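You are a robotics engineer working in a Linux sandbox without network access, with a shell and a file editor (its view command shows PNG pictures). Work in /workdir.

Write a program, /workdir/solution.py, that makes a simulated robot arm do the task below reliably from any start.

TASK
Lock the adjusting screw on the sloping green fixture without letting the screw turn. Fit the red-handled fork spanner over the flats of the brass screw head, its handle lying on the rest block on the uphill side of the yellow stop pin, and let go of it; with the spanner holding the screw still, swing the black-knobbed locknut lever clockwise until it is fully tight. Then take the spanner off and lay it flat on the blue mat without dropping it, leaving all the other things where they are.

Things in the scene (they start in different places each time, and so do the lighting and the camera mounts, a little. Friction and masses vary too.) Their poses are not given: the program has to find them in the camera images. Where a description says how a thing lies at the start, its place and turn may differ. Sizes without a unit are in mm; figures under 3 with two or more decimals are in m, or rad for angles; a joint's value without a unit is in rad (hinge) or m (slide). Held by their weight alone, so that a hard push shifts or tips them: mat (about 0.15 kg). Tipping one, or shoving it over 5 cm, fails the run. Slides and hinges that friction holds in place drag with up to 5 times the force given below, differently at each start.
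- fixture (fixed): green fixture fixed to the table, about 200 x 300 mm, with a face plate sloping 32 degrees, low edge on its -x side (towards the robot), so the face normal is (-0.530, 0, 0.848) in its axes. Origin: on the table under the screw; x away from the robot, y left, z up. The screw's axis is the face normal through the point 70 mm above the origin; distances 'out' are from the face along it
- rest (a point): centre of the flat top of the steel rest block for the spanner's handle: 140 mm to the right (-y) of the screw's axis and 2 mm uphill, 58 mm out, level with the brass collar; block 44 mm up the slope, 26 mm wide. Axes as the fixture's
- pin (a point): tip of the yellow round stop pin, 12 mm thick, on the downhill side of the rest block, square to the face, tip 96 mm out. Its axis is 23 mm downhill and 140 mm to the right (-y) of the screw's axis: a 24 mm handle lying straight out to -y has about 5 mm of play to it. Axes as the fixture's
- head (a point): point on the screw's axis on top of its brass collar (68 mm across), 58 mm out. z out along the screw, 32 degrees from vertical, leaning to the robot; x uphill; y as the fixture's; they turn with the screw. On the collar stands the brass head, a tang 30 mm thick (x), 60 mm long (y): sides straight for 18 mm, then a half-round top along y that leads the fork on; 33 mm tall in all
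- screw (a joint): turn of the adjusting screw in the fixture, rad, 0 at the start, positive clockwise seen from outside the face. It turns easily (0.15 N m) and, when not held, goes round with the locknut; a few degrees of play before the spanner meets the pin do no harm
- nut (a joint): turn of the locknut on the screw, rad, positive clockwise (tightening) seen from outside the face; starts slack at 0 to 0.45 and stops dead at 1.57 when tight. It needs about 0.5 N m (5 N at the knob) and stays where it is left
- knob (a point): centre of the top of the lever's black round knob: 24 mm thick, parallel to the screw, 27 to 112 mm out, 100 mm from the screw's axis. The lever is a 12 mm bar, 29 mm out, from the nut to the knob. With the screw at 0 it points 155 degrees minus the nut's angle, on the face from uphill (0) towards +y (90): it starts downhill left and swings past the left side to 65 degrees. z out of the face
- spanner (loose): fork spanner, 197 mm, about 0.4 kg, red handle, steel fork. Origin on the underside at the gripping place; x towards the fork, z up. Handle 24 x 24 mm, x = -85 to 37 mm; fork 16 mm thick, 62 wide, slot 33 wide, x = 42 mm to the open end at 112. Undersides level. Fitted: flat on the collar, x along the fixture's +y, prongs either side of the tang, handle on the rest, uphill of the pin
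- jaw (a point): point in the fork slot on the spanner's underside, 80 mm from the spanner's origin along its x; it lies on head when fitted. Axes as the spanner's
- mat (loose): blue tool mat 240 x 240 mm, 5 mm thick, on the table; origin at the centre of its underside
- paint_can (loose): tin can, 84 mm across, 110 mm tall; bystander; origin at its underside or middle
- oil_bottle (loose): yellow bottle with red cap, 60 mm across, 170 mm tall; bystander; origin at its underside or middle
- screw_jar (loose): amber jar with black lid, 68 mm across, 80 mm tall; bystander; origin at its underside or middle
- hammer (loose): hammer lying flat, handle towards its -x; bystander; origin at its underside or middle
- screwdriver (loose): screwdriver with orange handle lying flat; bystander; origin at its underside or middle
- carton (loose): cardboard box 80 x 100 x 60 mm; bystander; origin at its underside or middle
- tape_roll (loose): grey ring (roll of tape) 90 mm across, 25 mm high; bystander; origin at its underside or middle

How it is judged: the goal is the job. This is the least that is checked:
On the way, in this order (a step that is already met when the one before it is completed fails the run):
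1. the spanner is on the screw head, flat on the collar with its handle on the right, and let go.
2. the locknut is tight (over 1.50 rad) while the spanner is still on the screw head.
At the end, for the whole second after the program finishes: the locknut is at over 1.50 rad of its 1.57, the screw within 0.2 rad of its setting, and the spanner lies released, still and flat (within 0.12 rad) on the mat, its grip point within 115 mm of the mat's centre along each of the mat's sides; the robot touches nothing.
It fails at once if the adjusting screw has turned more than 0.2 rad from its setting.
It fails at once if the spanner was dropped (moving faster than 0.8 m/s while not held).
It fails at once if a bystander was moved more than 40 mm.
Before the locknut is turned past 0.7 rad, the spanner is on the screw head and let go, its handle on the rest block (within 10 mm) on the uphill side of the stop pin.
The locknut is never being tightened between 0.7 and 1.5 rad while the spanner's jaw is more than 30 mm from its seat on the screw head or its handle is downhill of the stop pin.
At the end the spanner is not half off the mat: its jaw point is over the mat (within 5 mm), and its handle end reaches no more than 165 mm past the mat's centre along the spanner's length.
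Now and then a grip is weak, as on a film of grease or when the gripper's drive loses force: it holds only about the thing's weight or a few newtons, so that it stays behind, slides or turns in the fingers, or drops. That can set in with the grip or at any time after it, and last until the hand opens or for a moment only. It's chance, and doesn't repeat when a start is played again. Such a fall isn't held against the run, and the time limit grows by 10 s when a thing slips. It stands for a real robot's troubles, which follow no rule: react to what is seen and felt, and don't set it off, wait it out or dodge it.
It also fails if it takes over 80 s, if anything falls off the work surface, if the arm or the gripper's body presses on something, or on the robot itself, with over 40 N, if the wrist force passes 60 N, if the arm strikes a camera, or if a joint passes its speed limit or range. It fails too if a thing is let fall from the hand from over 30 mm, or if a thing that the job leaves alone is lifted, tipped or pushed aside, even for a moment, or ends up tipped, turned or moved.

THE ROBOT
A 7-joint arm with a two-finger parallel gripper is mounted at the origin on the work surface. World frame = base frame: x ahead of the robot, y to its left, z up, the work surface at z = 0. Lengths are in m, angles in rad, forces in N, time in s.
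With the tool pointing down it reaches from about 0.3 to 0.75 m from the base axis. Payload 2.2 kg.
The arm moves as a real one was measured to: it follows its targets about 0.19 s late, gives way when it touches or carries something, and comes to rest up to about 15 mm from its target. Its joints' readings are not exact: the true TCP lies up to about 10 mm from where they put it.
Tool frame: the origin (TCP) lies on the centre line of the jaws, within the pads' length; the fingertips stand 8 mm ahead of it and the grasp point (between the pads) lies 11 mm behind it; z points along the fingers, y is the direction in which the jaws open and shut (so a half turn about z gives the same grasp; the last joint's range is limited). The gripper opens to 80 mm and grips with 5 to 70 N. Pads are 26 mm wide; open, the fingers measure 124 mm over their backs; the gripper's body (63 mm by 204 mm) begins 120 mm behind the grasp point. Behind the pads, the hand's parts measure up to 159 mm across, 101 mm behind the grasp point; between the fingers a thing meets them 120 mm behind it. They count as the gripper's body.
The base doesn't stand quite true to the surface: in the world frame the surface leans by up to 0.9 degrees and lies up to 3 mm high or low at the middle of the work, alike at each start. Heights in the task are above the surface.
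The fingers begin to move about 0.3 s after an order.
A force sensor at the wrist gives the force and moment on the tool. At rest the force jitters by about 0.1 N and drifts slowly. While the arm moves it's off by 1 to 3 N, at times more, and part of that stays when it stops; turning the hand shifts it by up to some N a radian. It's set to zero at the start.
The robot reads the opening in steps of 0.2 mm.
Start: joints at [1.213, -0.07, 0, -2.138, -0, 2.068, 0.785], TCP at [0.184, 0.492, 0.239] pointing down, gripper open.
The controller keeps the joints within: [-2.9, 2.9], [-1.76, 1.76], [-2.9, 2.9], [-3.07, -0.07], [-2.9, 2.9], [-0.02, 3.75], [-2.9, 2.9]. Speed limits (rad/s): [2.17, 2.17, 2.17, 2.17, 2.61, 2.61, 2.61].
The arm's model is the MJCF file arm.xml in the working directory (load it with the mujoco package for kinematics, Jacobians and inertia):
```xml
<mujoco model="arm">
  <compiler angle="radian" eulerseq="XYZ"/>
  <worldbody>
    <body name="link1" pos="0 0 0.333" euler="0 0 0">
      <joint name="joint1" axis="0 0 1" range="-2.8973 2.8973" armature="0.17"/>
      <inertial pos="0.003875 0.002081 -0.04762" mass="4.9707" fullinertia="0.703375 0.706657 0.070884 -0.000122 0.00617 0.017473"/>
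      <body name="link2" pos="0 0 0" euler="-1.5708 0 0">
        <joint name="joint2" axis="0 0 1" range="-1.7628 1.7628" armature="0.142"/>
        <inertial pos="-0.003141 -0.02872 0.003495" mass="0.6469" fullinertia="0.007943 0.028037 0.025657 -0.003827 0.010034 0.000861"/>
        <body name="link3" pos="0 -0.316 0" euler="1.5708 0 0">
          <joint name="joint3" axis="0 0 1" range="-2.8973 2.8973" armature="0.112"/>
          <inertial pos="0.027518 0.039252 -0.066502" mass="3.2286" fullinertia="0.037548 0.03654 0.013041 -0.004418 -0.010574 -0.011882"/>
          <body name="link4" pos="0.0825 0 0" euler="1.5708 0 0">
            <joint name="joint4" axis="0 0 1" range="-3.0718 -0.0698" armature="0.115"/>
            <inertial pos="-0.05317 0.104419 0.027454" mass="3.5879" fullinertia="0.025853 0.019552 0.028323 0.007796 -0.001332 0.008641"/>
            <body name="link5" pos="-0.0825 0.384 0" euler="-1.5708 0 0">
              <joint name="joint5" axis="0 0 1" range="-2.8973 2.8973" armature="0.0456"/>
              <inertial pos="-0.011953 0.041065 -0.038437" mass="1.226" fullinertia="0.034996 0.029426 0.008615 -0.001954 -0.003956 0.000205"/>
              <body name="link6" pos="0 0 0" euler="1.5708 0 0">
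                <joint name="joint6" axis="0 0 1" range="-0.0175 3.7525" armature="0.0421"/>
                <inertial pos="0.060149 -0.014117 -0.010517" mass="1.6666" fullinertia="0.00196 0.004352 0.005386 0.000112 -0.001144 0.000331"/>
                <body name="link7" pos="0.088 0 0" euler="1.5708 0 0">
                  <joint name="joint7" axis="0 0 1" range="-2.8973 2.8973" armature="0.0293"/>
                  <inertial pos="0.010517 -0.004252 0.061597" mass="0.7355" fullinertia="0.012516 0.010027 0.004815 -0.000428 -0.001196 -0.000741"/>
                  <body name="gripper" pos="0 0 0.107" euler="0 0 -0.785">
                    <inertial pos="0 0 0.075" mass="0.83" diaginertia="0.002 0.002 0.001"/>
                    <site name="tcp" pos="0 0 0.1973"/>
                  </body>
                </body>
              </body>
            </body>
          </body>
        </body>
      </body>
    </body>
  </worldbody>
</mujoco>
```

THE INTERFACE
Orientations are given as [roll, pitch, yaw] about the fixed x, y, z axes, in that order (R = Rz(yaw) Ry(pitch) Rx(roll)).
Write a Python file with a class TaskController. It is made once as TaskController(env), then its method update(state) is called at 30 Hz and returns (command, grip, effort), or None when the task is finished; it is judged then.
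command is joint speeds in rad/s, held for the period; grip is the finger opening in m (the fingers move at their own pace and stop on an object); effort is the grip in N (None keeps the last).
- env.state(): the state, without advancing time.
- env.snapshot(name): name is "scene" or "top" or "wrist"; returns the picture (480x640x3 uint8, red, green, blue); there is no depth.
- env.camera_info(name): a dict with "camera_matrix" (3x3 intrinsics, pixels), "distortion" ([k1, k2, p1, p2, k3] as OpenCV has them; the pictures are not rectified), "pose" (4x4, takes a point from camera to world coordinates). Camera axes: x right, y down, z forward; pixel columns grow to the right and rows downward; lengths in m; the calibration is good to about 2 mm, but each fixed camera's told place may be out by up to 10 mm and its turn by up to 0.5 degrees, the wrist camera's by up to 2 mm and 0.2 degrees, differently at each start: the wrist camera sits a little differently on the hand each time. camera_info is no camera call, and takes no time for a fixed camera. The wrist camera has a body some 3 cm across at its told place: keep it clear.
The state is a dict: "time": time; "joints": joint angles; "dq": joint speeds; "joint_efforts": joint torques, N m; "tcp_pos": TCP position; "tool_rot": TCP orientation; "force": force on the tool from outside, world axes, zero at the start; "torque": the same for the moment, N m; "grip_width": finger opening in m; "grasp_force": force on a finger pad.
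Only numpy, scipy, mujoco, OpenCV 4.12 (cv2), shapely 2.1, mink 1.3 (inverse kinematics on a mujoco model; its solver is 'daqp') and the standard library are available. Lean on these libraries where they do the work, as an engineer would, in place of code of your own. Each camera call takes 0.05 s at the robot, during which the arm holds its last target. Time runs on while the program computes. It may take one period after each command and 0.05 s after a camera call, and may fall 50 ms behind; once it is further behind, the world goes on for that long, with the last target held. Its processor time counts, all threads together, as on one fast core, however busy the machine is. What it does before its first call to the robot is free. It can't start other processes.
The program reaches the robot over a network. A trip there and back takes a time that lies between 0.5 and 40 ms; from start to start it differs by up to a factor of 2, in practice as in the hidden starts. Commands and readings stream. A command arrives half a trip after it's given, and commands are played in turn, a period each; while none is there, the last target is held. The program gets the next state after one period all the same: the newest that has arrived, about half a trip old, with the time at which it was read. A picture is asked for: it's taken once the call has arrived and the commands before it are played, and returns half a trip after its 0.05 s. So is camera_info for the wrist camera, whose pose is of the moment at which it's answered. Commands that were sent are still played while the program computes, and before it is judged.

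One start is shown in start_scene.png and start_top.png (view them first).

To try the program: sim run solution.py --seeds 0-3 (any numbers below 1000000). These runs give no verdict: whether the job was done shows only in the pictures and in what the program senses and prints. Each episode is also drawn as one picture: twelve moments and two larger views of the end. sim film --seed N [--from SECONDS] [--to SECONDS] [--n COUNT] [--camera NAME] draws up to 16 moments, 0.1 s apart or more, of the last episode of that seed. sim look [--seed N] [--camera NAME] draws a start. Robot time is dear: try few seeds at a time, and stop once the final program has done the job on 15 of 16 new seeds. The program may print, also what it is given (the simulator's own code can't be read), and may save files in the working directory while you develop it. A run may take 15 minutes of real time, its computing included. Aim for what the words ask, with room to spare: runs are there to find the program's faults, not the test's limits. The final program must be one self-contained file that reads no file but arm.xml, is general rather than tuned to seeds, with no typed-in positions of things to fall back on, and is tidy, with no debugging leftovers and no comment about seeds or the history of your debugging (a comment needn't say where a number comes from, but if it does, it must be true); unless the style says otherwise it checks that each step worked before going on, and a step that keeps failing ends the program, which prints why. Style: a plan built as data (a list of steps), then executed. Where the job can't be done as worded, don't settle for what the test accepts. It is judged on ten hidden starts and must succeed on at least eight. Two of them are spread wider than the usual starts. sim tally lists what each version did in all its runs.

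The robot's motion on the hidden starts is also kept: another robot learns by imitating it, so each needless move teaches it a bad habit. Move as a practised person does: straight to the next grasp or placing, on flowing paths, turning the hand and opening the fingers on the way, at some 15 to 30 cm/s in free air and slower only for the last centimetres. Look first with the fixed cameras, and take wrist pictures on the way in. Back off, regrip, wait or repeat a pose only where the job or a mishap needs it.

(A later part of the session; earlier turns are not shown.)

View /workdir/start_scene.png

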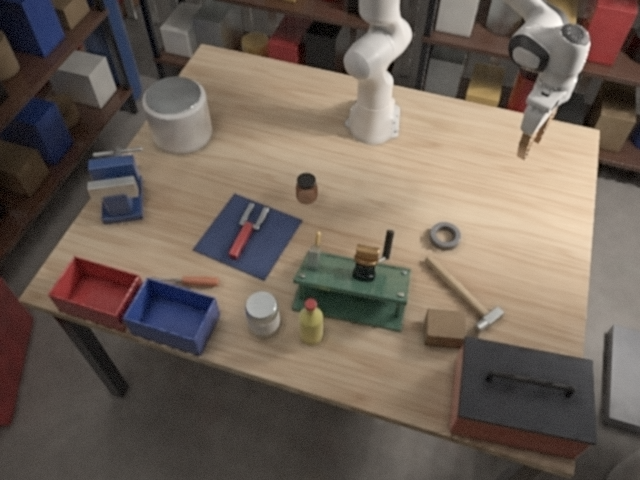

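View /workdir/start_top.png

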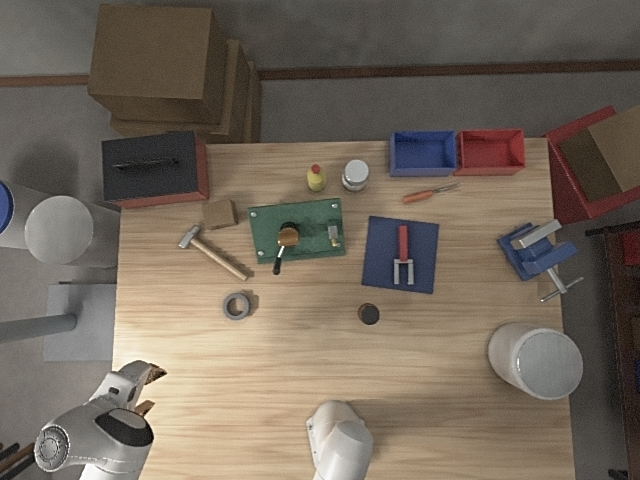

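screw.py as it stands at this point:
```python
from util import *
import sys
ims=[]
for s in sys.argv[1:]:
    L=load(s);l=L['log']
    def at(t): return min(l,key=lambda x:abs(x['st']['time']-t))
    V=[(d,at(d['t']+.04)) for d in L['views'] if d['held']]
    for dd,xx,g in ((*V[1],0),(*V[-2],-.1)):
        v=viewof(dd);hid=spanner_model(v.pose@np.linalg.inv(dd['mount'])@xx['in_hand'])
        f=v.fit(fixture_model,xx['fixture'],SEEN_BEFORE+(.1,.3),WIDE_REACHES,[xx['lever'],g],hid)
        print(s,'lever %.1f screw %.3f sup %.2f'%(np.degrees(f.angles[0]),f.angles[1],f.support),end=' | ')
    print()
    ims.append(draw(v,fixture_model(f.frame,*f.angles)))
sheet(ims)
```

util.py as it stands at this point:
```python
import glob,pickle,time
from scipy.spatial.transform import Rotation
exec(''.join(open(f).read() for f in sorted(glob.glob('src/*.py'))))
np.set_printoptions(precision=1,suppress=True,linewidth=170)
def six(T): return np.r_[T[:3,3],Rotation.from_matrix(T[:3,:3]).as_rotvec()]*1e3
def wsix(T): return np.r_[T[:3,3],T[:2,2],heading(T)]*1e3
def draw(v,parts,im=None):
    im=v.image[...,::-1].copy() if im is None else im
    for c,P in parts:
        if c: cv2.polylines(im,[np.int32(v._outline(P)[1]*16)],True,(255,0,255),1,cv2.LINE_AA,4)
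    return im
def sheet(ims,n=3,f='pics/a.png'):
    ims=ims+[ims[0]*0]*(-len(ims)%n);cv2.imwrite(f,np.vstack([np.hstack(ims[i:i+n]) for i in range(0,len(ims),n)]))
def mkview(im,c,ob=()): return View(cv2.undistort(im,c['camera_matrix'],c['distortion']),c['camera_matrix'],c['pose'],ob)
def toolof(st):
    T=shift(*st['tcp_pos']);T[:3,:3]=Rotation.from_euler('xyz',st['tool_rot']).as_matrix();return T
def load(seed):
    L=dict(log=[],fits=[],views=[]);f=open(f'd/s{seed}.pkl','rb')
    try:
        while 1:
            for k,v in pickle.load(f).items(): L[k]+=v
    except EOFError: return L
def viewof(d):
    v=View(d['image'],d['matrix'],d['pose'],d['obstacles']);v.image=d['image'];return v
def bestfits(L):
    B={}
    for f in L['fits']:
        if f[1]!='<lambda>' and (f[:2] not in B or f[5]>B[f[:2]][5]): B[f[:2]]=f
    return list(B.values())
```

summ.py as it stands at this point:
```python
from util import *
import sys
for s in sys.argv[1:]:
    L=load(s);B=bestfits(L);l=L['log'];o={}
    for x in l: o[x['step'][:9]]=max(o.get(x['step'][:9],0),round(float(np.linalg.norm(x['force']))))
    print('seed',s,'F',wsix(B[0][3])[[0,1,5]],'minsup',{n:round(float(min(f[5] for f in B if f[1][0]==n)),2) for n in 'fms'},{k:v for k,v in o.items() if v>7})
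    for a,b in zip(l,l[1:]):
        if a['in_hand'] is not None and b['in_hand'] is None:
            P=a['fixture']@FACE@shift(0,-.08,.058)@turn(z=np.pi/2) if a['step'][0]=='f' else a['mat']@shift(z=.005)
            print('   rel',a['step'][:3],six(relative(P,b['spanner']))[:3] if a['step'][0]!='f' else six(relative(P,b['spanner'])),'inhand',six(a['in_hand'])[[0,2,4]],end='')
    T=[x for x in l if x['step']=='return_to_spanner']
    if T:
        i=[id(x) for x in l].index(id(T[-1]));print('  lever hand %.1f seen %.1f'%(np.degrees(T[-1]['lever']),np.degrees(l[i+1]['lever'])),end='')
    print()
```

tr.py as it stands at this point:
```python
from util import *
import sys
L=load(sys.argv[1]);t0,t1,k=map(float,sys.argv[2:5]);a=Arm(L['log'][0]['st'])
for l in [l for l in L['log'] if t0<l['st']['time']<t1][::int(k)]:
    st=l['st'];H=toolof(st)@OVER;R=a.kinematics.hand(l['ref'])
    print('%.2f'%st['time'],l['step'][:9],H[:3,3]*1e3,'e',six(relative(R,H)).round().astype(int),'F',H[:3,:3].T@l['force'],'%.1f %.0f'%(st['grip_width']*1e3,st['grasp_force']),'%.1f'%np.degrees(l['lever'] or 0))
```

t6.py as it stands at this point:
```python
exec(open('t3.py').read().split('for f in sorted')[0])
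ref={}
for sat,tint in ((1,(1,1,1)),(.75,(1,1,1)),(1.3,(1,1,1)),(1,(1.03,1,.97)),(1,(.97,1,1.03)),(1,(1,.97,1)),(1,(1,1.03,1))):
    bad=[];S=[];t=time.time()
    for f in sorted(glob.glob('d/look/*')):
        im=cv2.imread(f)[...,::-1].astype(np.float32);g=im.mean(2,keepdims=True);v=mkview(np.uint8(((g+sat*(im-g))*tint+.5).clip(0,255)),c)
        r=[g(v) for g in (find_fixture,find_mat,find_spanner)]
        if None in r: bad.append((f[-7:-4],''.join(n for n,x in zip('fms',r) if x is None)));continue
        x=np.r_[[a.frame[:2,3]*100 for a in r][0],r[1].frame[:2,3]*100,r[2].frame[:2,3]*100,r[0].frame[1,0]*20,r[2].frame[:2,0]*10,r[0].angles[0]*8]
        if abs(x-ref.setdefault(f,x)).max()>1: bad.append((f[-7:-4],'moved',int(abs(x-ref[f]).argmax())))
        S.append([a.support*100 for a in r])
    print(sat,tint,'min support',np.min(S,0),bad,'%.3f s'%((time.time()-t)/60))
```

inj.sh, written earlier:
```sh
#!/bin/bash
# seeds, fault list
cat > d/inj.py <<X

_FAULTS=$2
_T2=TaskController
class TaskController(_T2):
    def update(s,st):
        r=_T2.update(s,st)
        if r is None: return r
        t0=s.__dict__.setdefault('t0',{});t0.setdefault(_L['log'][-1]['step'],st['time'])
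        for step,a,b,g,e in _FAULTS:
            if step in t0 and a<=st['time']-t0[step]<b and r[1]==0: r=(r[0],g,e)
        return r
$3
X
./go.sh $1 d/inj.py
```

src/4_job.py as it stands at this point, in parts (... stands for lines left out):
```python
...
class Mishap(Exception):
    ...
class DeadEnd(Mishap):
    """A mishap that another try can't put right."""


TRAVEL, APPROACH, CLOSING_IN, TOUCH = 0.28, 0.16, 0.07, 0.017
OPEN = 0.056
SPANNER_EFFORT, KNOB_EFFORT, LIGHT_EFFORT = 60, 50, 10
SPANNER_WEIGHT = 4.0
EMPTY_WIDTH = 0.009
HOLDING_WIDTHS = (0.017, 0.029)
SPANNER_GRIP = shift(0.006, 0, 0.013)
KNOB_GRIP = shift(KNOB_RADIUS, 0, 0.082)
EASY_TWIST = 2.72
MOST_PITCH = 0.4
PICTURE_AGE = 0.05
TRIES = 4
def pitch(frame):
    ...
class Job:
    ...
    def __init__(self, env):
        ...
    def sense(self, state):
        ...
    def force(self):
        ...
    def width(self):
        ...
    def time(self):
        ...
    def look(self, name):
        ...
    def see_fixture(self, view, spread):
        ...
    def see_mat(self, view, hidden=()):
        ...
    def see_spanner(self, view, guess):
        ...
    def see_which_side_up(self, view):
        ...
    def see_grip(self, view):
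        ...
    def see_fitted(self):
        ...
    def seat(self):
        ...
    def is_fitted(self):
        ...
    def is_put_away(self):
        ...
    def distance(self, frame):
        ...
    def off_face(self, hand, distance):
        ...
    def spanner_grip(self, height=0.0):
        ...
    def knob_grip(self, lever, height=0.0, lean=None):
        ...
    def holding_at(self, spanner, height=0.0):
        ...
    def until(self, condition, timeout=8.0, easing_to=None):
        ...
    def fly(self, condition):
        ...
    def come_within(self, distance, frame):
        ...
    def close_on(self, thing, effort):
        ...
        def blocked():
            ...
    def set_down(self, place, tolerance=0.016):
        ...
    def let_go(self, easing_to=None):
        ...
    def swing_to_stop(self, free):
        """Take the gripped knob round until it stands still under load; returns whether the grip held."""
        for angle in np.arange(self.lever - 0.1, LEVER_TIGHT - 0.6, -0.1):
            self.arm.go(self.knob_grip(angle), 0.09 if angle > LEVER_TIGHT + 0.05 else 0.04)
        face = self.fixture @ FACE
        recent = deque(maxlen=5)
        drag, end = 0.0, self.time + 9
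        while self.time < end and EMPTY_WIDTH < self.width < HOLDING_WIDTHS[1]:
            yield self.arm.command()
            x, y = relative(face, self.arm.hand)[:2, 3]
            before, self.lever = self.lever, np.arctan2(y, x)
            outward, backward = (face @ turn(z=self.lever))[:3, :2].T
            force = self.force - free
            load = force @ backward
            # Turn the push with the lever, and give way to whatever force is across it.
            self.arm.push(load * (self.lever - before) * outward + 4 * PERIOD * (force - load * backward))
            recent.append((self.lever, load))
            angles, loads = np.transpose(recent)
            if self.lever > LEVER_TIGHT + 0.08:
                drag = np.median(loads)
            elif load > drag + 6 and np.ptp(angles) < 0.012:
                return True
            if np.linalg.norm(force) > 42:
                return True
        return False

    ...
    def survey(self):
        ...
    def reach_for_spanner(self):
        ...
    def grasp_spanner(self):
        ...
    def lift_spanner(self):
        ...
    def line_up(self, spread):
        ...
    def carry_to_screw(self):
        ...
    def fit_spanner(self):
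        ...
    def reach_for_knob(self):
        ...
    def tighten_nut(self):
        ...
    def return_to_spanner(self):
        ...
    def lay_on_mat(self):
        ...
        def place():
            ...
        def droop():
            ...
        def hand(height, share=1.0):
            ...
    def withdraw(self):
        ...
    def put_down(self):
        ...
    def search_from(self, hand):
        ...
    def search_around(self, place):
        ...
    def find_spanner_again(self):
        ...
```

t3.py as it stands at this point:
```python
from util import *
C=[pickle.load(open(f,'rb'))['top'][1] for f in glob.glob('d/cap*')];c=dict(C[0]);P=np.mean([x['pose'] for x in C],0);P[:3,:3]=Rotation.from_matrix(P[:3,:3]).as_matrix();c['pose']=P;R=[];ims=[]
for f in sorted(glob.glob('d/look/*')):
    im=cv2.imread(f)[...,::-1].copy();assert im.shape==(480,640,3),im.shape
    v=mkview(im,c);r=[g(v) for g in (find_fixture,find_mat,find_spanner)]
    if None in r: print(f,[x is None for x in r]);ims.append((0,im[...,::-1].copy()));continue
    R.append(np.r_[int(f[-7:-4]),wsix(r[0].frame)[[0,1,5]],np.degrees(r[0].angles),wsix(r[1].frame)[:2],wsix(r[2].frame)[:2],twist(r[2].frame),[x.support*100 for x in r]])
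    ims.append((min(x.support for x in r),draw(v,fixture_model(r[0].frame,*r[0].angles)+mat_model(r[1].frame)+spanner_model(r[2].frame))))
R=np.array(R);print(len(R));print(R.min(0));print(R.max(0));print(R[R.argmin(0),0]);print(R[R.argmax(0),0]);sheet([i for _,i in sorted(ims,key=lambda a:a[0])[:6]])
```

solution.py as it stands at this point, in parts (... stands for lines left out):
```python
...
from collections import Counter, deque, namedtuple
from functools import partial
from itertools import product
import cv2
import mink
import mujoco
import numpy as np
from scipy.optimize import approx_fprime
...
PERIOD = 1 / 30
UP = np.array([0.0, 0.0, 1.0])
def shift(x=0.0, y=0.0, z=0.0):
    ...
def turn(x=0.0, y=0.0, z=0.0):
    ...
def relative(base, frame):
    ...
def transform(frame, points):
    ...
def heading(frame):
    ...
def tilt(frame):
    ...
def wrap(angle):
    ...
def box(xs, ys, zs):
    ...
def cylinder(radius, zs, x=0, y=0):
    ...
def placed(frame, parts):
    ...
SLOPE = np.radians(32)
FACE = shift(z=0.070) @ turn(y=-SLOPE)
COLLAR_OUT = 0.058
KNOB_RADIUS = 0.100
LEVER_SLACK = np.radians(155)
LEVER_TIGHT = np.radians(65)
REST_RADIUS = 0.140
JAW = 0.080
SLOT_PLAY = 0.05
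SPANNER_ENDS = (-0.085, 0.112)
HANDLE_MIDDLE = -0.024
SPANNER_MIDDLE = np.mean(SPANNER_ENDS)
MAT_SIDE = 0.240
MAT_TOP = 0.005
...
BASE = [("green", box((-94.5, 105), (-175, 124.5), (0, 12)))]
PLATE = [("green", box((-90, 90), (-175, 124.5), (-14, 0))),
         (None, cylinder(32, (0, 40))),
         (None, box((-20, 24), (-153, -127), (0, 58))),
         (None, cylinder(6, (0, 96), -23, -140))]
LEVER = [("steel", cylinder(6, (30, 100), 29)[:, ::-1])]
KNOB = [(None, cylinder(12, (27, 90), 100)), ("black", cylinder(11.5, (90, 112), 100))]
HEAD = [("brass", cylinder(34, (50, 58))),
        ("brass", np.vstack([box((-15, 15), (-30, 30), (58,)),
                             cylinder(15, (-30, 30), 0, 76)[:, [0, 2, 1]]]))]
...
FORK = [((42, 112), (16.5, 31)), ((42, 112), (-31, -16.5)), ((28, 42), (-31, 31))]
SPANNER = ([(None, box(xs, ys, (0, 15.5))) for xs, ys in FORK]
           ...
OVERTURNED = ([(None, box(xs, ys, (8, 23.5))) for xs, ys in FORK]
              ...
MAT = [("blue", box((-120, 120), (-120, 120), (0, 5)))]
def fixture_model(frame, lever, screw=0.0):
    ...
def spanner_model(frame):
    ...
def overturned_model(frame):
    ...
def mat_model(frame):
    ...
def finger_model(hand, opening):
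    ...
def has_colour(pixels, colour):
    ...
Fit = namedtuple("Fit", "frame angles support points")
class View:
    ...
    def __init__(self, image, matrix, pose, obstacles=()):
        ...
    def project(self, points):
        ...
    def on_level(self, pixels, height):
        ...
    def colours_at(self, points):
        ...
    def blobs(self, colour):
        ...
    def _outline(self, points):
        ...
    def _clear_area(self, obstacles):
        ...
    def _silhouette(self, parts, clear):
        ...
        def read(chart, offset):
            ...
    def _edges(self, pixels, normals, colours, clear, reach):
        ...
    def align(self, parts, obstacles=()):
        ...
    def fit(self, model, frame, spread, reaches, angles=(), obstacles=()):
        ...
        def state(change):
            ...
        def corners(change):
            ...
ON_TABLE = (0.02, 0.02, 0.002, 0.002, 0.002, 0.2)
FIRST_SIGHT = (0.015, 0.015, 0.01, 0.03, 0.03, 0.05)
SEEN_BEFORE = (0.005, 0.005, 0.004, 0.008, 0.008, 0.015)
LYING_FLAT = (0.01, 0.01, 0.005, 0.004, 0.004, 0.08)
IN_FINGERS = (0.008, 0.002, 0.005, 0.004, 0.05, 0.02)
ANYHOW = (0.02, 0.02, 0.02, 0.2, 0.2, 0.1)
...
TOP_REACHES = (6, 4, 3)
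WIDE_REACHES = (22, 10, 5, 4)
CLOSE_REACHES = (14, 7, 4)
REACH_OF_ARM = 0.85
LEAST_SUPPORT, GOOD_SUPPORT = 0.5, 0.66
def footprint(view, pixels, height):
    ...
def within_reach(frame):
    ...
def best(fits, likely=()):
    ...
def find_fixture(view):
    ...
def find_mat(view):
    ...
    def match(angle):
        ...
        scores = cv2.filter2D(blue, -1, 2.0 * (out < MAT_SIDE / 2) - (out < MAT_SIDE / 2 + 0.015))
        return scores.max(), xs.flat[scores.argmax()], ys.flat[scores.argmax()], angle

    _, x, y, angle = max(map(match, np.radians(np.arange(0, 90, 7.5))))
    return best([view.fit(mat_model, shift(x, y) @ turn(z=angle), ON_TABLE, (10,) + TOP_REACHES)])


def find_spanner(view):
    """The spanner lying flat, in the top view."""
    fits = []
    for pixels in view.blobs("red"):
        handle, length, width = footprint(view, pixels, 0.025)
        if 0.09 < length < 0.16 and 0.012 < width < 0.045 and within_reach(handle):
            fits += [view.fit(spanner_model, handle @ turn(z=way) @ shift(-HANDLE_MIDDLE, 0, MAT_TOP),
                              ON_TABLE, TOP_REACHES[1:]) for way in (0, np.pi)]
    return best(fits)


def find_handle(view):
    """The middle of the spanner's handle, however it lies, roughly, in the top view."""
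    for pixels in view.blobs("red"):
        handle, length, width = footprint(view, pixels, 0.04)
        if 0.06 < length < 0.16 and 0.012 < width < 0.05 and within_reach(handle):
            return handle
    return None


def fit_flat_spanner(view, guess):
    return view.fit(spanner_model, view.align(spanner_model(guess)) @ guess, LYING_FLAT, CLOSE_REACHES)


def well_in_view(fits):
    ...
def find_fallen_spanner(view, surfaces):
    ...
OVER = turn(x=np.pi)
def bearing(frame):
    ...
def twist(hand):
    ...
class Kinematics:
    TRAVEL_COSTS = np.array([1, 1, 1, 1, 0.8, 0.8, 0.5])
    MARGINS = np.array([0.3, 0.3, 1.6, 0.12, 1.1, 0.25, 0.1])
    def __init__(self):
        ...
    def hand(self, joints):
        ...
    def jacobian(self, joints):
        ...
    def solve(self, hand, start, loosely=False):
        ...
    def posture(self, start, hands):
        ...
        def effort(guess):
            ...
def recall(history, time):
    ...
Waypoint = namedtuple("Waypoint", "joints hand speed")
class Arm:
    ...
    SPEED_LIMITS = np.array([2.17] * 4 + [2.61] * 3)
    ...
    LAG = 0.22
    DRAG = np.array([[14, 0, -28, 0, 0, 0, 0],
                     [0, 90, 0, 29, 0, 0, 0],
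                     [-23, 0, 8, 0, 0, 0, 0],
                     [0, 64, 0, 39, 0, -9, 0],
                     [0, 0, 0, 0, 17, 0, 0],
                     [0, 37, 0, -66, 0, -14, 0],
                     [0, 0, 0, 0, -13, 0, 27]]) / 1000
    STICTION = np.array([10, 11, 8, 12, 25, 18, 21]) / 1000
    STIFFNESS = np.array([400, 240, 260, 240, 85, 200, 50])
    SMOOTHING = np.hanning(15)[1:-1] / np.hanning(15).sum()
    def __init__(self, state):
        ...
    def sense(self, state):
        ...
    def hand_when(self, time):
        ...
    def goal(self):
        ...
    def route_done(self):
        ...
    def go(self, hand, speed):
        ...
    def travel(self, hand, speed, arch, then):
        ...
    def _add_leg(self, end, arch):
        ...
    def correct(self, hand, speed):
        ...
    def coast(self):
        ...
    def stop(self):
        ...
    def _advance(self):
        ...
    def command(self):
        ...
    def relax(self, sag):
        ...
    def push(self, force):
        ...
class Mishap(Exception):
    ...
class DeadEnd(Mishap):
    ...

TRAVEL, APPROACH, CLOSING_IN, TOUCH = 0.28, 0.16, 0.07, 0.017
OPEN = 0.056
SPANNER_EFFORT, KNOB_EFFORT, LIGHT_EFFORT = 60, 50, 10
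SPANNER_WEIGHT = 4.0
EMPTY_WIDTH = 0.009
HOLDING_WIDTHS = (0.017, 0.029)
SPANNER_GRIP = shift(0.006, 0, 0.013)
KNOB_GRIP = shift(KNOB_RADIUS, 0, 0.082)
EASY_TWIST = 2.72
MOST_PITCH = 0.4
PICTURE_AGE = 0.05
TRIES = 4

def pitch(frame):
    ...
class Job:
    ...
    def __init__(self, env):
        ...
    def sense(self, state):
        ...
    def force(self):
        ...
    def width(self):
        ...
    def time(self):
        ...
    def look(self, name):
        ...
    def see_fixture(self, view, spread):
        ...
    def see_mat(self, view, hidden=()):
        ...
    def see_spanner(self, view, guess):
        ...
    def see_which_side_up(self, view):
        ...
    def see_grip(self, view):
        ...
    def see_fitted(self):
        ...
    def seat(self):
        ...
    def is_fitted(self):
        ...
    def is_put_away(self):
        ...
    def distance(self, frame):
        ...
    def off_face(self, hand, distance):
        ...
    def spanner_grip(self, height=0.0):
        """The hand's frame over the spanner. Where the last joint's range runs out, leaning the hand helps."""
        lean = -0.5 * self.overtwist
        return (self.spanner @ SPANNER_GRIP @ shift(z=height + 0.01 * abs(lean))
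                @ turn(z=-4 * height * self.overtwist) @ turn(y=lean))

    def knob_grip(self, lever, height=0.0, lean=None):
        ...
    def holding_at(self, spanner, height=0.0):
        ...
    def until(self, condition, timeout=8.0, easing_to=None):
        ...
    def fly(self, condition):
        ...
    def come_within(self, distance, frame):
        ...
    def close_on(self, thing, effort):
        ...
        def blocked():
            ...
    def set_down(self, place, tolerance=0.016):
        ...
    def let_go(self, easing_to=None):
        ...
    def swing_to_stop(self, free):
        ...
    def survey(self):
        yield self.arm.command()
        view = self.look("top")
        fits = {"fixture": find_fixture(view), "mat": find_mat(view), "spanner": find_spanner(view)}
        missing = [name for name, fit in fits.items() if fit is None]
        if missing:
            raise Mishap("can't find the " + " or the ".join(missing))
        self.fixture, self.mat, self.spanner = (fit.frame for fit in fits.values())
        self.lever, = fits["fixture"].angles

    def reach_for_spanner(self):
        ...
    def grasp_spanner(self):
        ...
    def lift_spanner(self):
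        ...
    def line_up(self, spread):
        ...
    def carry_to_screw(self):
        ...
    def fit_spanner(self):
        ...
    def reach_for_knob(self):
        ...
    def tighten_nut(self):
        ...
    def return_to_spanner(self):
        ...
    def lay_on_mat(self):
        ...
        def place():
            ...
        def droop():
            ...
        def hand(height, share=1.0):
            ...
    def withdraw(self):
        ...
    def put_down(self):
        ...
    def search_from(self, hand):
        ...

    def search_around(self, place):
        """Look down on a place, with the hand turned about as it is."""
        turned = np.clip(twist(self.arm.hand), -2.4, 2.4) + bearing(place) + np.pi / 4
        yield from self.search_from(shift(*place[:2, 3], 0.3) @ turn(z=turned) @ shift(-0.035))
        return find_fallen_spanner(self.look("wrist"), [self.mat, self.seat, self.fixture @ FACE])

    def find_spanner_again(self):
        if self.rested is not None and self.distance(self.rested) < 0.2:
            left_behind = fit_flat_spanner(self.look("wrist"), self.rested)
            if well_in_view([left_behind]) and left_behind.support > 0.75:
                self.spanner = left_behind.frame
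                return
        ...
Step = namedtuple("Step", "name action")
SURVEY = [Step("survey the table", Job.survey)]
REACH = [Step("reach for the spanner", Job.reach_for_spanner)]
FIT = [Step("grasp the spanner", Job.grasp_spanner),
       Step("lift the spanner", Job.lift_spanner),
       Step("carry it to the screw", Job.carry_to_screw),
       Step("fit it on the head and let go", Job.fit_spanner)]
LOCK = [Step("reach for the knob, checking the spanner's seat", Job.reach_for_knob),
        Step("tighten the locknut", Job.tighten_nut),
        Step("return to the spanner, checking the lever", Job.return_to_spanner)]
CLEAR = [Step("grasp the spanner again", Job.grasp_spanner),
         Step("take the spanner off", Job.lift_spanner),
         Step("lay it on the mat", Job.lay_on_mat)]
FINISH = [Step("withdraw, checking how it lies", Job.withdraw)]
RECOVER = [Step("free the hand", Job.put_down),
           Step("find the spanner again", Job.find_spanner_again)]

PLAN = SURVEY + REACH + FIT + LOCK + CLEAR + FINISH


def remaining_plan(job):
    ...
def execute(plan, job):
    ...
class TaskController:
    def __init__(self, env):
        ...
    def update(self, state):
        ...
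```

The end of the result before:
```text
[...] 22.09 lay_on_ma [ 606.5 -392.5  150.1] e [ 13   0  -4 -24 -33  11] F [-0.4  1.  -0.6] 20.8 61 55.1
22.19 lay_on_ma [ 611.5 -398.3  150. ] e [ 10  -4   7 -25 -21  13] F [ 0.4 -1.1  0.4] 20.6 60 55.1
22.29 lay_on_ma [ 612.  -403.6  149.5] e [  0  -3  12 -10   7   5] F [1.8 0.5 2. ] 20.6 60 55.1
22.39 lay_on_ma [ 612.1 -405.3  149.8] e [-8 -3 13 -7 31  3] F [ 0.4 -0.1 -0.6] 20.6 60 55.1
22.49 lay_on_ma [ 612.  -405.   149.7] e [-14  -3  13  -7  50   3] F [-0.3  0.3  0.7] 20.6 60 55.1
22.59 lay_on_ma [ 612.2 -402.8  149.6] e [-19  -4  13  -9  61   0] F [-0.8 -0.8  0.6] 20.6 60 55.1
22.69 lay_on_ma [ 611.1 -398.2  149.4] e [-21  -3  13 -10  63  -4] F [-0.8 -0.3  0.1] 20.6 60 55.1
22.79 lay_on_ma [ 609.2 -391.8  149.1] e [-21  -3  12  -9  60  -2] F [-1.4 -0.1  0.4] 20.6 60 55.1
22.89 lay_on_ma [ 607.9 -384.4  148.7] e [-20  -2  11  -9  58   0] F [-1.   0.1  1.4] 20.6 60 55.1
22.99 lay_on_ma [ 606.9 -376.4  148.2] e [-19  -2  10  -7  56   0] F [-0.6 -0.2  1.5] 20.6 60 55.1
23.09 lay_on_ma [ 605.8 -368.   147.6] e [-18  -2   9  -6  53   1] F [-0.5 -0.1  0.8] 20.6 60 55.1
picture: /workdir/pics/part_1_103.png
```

```bash
cd /workdir && python screw.py 103 151 156; python - <<'E'
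from util import *
ims=[]
for s in ('103','144','151'):
    L=load(s)
    f=[f for f in bestfits(L) if f[1][0]=='f'][-1]
    ims.append(draw(viewof(L['views'][f[0]]),fixture_model(f[3],*f[4])))
sheet(ims)
E
```

View /workdir/pics/a.png

```text
103 lever 146.7 screw -0.001 sup 0.98 | 103 lever 55.1 screw -0.076 sup 0.94 | 
151 lever 142.1 screw 0.014 sup 0.87 | 151 lever 59.5 screw -0.097 sup 0.99 | 
156 lever 152.2 screw 0.025 sup 0.92 | 156 lever 60.0 screw -0.088 sup 0.98 |
```

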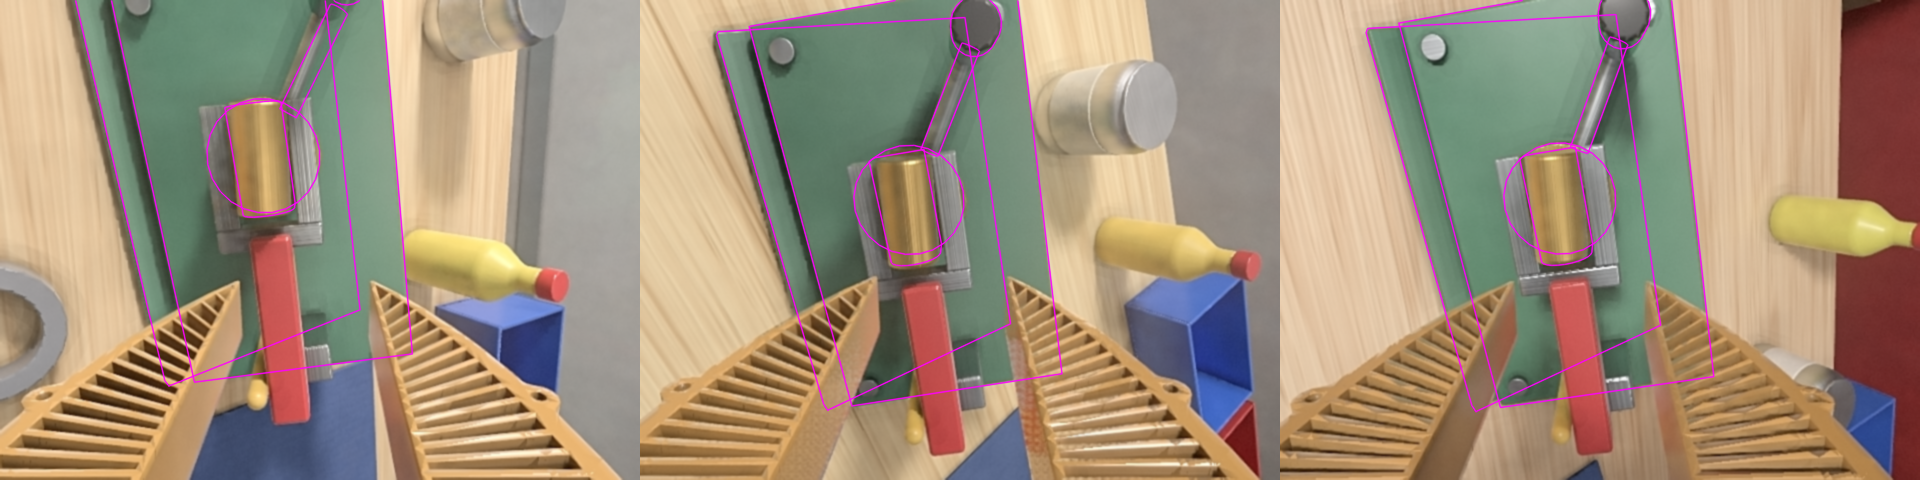

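```bash
cd /workdir && python - <<'E'
p='src/4_job.py';s=open(p).read()
s=s.replace("elif load > drag + 6 and","elif load > drag + TIGHTENING_FORCE and").replace("np.linalg.norm(force) > 42:","np.linalg.norm(force) > MOST_FORCE:").replace("SPANNER_WEIGHT = 4.0\n","SPANNER_WEIGHT, TIGHTENING_FORCE, MOST_FORCE = 4.0, 6.0, 42.0\n")
open(p,'w').write(s)
E
./inj.sh 100 "[]" "TIGHTENING_FORCE=24"; python summ.py 100; python screw.py 100; python tr.py 100 15.5 20.5 4
```

```bash
cd /workdir && ./inj.sh 122 "[('lift_spanner',0,0.8,0,5)]" "
_G=SPANNER_GRIP
SPANNER_GRIP=shift(-0.015,0,0.013)
_pd=Job.put_down
def put_down(s):
    globals()['SPANNER_GRIP']=_G
    yield from _pd(s)
RECOVER[0]=Step('free the hand',put_down)
"; python summ.py 122; grep drawn last.log
```

```text
seed 100: ran (27.27 s, 0.07 s of it while the program computed)
  : {'wrist_N': 28.68, 'joint_speed': 0.65}
    The locknut is tight and the spanner lies on the mat.
1 run
seed 100 F [ 558.7  117.7 -189.6] minsup {'f': 0.64, 'm': 0.8, 's': 0.72} {'lift_span': 8, 'fit_spann': 12, 'tighten_n': 29}
   rel fit [ 1.1 -0.3 -1.3 -3.3 -4.   2.3] inhand [ -4.4 -15.6 -15.5]   rel lay [ -2.  -11.6  -1.2] inhand [ -6.2 -12.7 -10.3]  lever hand 54.8 seen 60.2
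100 lever 138.7 screw -0.022 sup 0.92 | 100 lever 59.7 screw -0.118 sup 0.87 | 
15.53 tighten_n [579.5 225.2 168.8] e [ 3  8 -1  0 -3 85] F [ 2.3  2.4 -5.1] 19.4 50 60.2
15.66 tighten_n [583.2 221.9 171.4] e [ 3  8 -1  0 -2 85] F [ 0.6  2.4 -1.6] 19.4 50 57.1
15.79 tighten_n [584.6 220.5 172.4] e [ 3 12 -1  3 -1 90] F [ 0.6  4.2 -2. ] 19.4 50 55.9
15.93 tighten_n [585.  220.3 172.6] e [  2  17  -1   8  -1 100] F [-2.9  7.5  1.5] 19.4 50 55.7
16.06 tighten_n [585.  219.8 172.5] e [  1  22  -1  13   0 106] F [-3.1  9.5  2.8] 19.4 50 55.4
16.19 tighten_n [584.8 219.  172.4] e [ -1  27  -1  19   1 105] F [-3.2 13.   2.4] 19.4 50 55.3
16.32 tighten_n [584.5 218.4 172.2] e [-3 31 -1 26  1 99] F [-3.7 16.2  2.2] 19.4 50 55.2
16.46 tighten_n [584.2 217.7 172.1] e [-5 33 -1 32  2 72] F [-5.8 20.   2.2] 19.6 50 55.0
16.59 tighten_n [584.1 217.2 172. ] e [-5 33 -2 36  3 34] F [-7.1 23.9  1.6] 19.6 50 54.9
16.73 tighten_n [584.  216.8 172. ] e [0 0 0 0 0 0] F [-7.6 26.5  1.2] 19.6 50 54.8
16.86 tighten_n [583.5 217.5 171.8] e [0 1 0 1 0 1] F [-3.2 15.2 -2.6] 19.6 50 54.8
16.99 tighten_n [583.2 218.1 171.6] e [0 2 0 1 0 2] F [-1.3  9.1 -2.4] 19.6 50 54.8
17.12 tighten_n [583.2 218.3 171.5] e [0 2 0 1 0 3] F [-1.1  7.5 -2. ] 19.6 50 54.8
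17.26 tighten_n [583.1 218.2 171.5] e [0 2 0 1 0 3] F [-2.3  7.8 -1.3] 20.1 34 54.8
17.39 return_to [583.5 215.6 171.2] e [-1 -1 -1 -1  3  0] F [-1.2  2.2  0.8] 30.4 1 54.8
17.52 return_to [586.3 210.5 173.1] e [-1 -7 -6 -6  2 -9] F [-0.   0.7  0.1] 43.6 0 54.8
17.66 return_to [587.6 209.1 175.4] e [  0 -10 -21  -9   0 -11] F [ 0.7 -1.1 -0.5] 54.6 0 54.8
17.79 return_to [579.9 215.6 178.2] e [  1  -2 -35   0   1  -8] F [ 1.4  0.2 -0.5] 55.9 0 54.8
17.93 return_to [565.5 224.2 189.7] e [ 14  18 -36  21   6 -91] F [ 0.7  1.3 -0.4] 55.9 0 54.8
18.06 return_to [552.  221.2 210.3] e [  43   26  -24   32    1 -227] F [2.5 1.6 1. ] 55.9 0 54.8
18.19 return_to [536.5 201.  226.9] e [  63   12  -10   20  -10 -301] F [1.3 0.4 0.6] 55.9 0 54.8
18.32 return_to [518.2 171.9 232.9] e [  68   -7    3    0  -15 -309] F [ 0.3 -1.   0.2] 55.9 0 54.8
18.46 return_to [500.1 138.7 227.8] e [  55  -19   13  -16  -11 -257] F [-1.3  1.2  0.5] 55.9 0 54.8
18.66 grasp_spa [480.1  92.4 206.3] e [ 14  -5  18  -1   2 -89] F [-1.4  0.3  0.2] 55.9 0 60.2
18.79 grasp_spa [478.3  75.9 195. ] e [  0   0  28   4  11 -29] F [-0.3  0.   0.9] 55.9 0 60.2
18.93 grasp_spa [486.4  69.2 183.6] e [-3 -1 30 -4 11 -2] F [-0.7  0.9  0.7] 55.9 0 60.2
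19.12 grasp_spa [501.8  67.  162.5] e [-2 -2 14  1  9 -8] F [ 0.2  0.2 -0.2] 55.9 0 60.2
19.26 grasp_spa [507.3  66.5 151.2] e [-2  0 11  7  5 -7] F [ 0.3 -0.1 -0.1] 55.9 0 60.2
19.39 grasp_spa [511.5  65.1 144.4] e [-4 -2 11  3  5 -6] F [-0.1 -0.6 -0.1] 55.9 0 60.2
19.52 grasp_spa [514.9  65.9 138.9] e [-4 -2  9  0  6 -4] F [-0.1 -0.5  0.3] 55.9 0 60.2
19.66 grasp_spa [516.6  68.2 132.8] e [-1  0  4  1  2 -3] F [0.9 0.6 0. ] 55.9 0 60.2
19.79 grasp_spa [516.8  69.2 128.9] e [ 0  2  1  4 -1 -1] F [-0. -0. -0.] 55.9 0 60.2
19.93 grasp_spa [517.3  69.4 128.6] e [ 0  2  1  3 -2  0] F [ 0.  -0.4  0.5] 55.9 0 60.2
20.06 grasp_spa [517.9  69.6 129.2] e [ 0  1  1  2 -2  0] F [0.  0.1 0.1] 53.9 0 60.2
20.19 grasp_spa [518.   69.3 129.3] e [ 0  1  1  1 -2  0] F [0.1 0.4 0.4] 41.9 0 60.2
20.32 grasp_spa [518.1  68.8 129.3] e [ 0  1  1  1 -1  0] F [0.1 0.3 0. ] 28.7 0 60.2
20.46 lift_span [517.2  69.  128.4] e [0 0 0 0 0 0] F [-0.8  1.4  4.8] 20.8 60 60.2
```

```text
seed 122: ran (30.94 s, 0.07 s of it while the program computed)
  : {'wrist_N': 13.5, 'joint_speed': 0.61}
    6.5 s, lift the spanner: the spanner slides in the fingers
    6.6 s, free the hand: the spanner slipped out of the fingers
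    The locknut is tight and the spanner lies on the mat.
1 run
seed 122 F [ 560.   132.  -107.1] minsup {'f': 0.81, 'm': 0.9, 's': 0.76} {'lift_span': 9, 'tighten_n': 14}
   rel put [ 24.6 -24.5  19.5] inhand [ 15.7 -33.2  50.6]   rel fit [ 0.5  0.8 -1.3  0.8 -0.2  2.7] inhand [ -4.1 -14.2   7. ]   rel lay [-14.3  -1.8  -1.8] inhand [ -5.9 -14.8 -12.8]  lever hand 55.9 seen 59.9
seed 122 drawn, picture: /workdir/pics/film_33_122.png
```

```bash
cd /workdir && python t6.py; cat > t7.py <<'E'
exec(open('t3.py').read().split('for f in sorted')[0])
ims=[]
for n in ('144','100','151'):
  f=glob.glob(f'd/look/*{n}*')[0]
  for sat,tint in ((1,(1,1,1)),(.75,(1,1,1)),(1,(1.03,1,.97)),(1,(1.06,1,.94))):
    im=cv2.imread(f)[...,::-1].astype(np.float32);g=im.mean(2,keepdims=True);v=mkview(np.uint8(((g+sat*(im-g))*tint+.5).clip(0,255)),c)
    if sat==1 and tint[0]==1: m=find_mat(v)
    x,y=v.project(m.frame[None,:3,3])[0].astype(int)
    o=[]
    for p in v.blobs('red'):
        h,l,w=footprint(v,p,.025)
        if np.linalg.norm(h[:2,3]-m.frame[:2,3])<.15: o.append((round(l,3),round(w,3),[round(v.fit(spanner_model,h@turn(z=a)@shift(-HANDLE_MIDDLE,0,MAT_TOP),ON_TABLE,TOP_REACHES[1:]).support,2) for a in (0,np.pi)]))
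    print(n,sat,tint,o)
    cr=v.image[y-50:y+50,x-50:x+50];k=np.uint8(np.dstack([has_colour(cr,q) for q in('blue','steel','red')])*255)
    ims+=[cv2.resize(a,None,fx=2,fy=2,interpolation=0) for a in(cr[...,::-1].copy(),k)]
sheet(ims,8)
E
python t7.py
```

View /workdir/pics/a.png

```text
1 (1, 1, 1) min support [69.4 73.1 73.4] [] 0.061 s
0.75 (1, 1, 1) min support [63.3 73.1 55.4] [('144', 's')] 0.062 s
1.3 (1, 1, 1) min support [64.5 78.5 82.8] [] 0.061 s
1 (1.03, 1, 0.97) min support [63.5 73.1 56.1] [('144', 's')] 0.063 s
1 (0.97, 1, 1.03) min support [70.4 78.5 84.4] [] 0.063 s
1 (1, 0.97, 1) min support [64.2 73.1 84.4] [] 0.064 s
1 (1, 1.03, 1) min support [65.6 73.1 73.4] [] 0.067 s
144 1 (1, 1, 1) [(0.127, 0.033, [np.float64(0.88), np.float64(0.45)])]
144 0.75 (1, 1, 1) [(0.124, 0.031, [np.float64(0.39), np.float64(0.4)])]
144 1 (1.03, 1, 0.97) [(0.127, 0.034, [np.float64(0.39), np.float64(0.48)])]
144 1 (1.06, 1, 0.94) [(0.128, 0.036, [np.float64(0.43), np.float64(0.43)])]
100 1 (1, 1, 1) [(0.126, 0.034, [np.float64(0.73), np.float64(0.44)])]
100 0.75 (1, 1, 1) [(0.122, 0.03, [np.float64(0.59), np.float64(0.48)])]
100 1 (1.03, 1, 0.97) [(0.129, 0.035, [np.float64(0.59), np.float64(0.47)])]
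100 1 (1.06, 1, 0.94) [(0.13, 0.036, [np.float64(0.48), np.float64(0.46)])]
151 1 (1, 1, 1) [(0.119, 0.033, [np.float64(0.46), np.float64(0.95)])]
151 0.75 (1, 1, 1) [(0.112, 0.027, [np.float64(0.4), np.float64(0.71)])]
151 1 (1.03, 1, 0.97) [(0.12, 0.035, [np.float64(0.5), np.float64(0.89)])]
151 1 (1.06, 1, 0.94) [(0.121, 0.036, [np.float64(0.49), np.float64(0.6)])]
```

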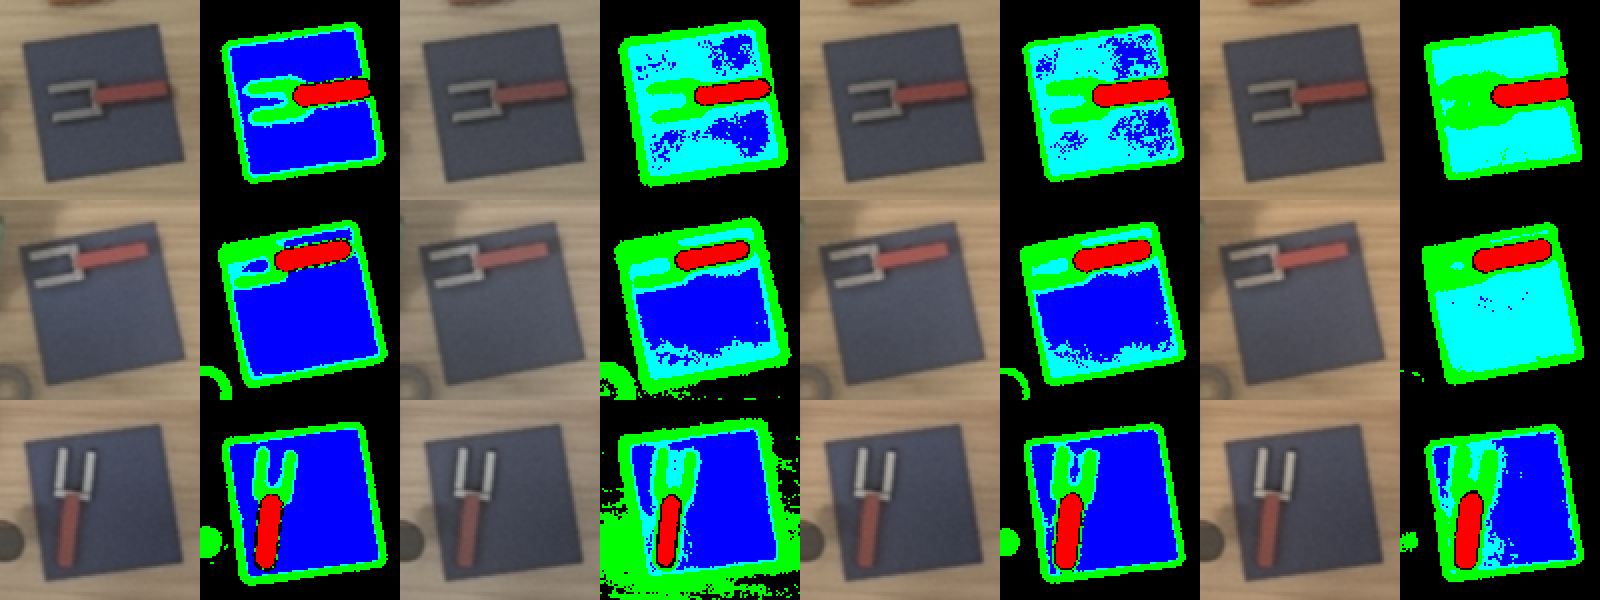

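```bash
cd /workdir && python - <<'E'
p='src/2_find.py';s=open(p).read()
a=s.index('def find_spanner(view):');b=s.index('def find_handle(view):')
s=s[:a]+'''def find_spanner(view):
    """The spanner lying flat, in the top view: a red handle with two prongs that stand out at one end."""
    def contrast(frame):
        lines = np.array([view.colours_at(transform(frame, np.linspace((0.055, y, 0.016), (0.1, y, 0.016), 9)))
                          for y in 0.024 * np.arange(-2, 3)], float)
        ridges = ((lines[1::2] - lines[:-1:2]) * (lines[1::2] - lines[2::2])).mean(axis=2)
        return np.sqrt(max(0.0, np.median(ridges, axis=1).min()))

    guesses = []
    for pixels in view.blobs("red"):
        handle, length, width = footprint(view, pixels, 0.025)
        if 0.09 < length < 0.16 and 0.012 < width < 0.045 and within_reach(handle):
            guesses += [handle @ turn(z=way) @ shift(-HANDLE_MIDDLE, 0, MAT_TOP) for way in (0, np.pi)]
    guess = max(guesses, key=contrast, default=None)
    if guess is None or contrast(guess) < 10:
        return None
    return view.fit(spanner_model, guess, ON_TABLE, TOP_REACHES[1:])


'''+s[b:]
open(p,'w').write(s)
E
cat > t8.py <<'E'
exec(open('t3.py').read().split('for f in sorted')[0])
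src=open('src/2_find.py').read()
exec(src[src.index('def find_spanner'):src.index('    guess = max(guesses')].replace('find_spanner','cs')+'    return sorted(map(contrast,guesses))[::-1]\n')
o=open('solution.py').read();exec(o[o.index('def find_spanner(view'):o.index('def find_handle')].replace('find_spanner','old'))
ref={}
for sat,tint in ((1,(1,1,1)),(.7,(1,1,1)),(1,(1.06,1,.94)),(1,(.94,1,1.06)),(1,(.6,.6,.6)),(1.3,(1,1,1))):
    C=[];D=[];bad=[]
    for f in sorted(glob.glob('d/look/*')):
        im=cv2.imread(f)[...,::-1].astype(np.float32);g=im.mean(2,keepdims=True);v=mkview(np.uint8(((g+sat*(im-g))*tint+.5).clip(0,255)),c)
        if f not in ref: ref[f]=old(v).frame
        r=find_spanner(v)
        if find_fixture(v) is None or find_mat(v) is None: bad.append(f[-7:-4]+('f' if find_fixture(v) is None else 'm'))
        if r is None: bad.append(f[-7:-4]+'s');continue
        C.append(cs(v)[:2]);D.append(abs(six(relative(ref[f],r.frame))))
    C=np.array(C);print(sat,tint,'right min %.0f wrong max %.0f'%(C[:,0].min(),C[:,1].max()),np.max(D,0),bad)
E
python t8.py
```

```text
1 (1, 1, 1) right min 35 wrong max 9 [0. 0. 0. 0. 0. 0.] []
0.7 (1, 1, 1) right min 36 wrong max 8 [ 7.2  1.   0.   0.   0.  19.9] []
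1 (1.06, 1, 0.94) right min 36 wrong max 9 [ 3.1  2.4  0.   0.   0.  35.8] ['100m']
1 (0.94, 1, 1.06) right min 33 wrong max 8 [ 8.9  0.5  0.   0.   0.  11.6] []
1 (0.6, 0.6, 0.6) right min 21 wrong max 5 [0.8 0.3 0.  0.  0.  3.8] []
1.3 (1, 1, 1) right min 36 wrong max 9 [ 1.5  0.9  0.   0.   0.  14.7] []
```

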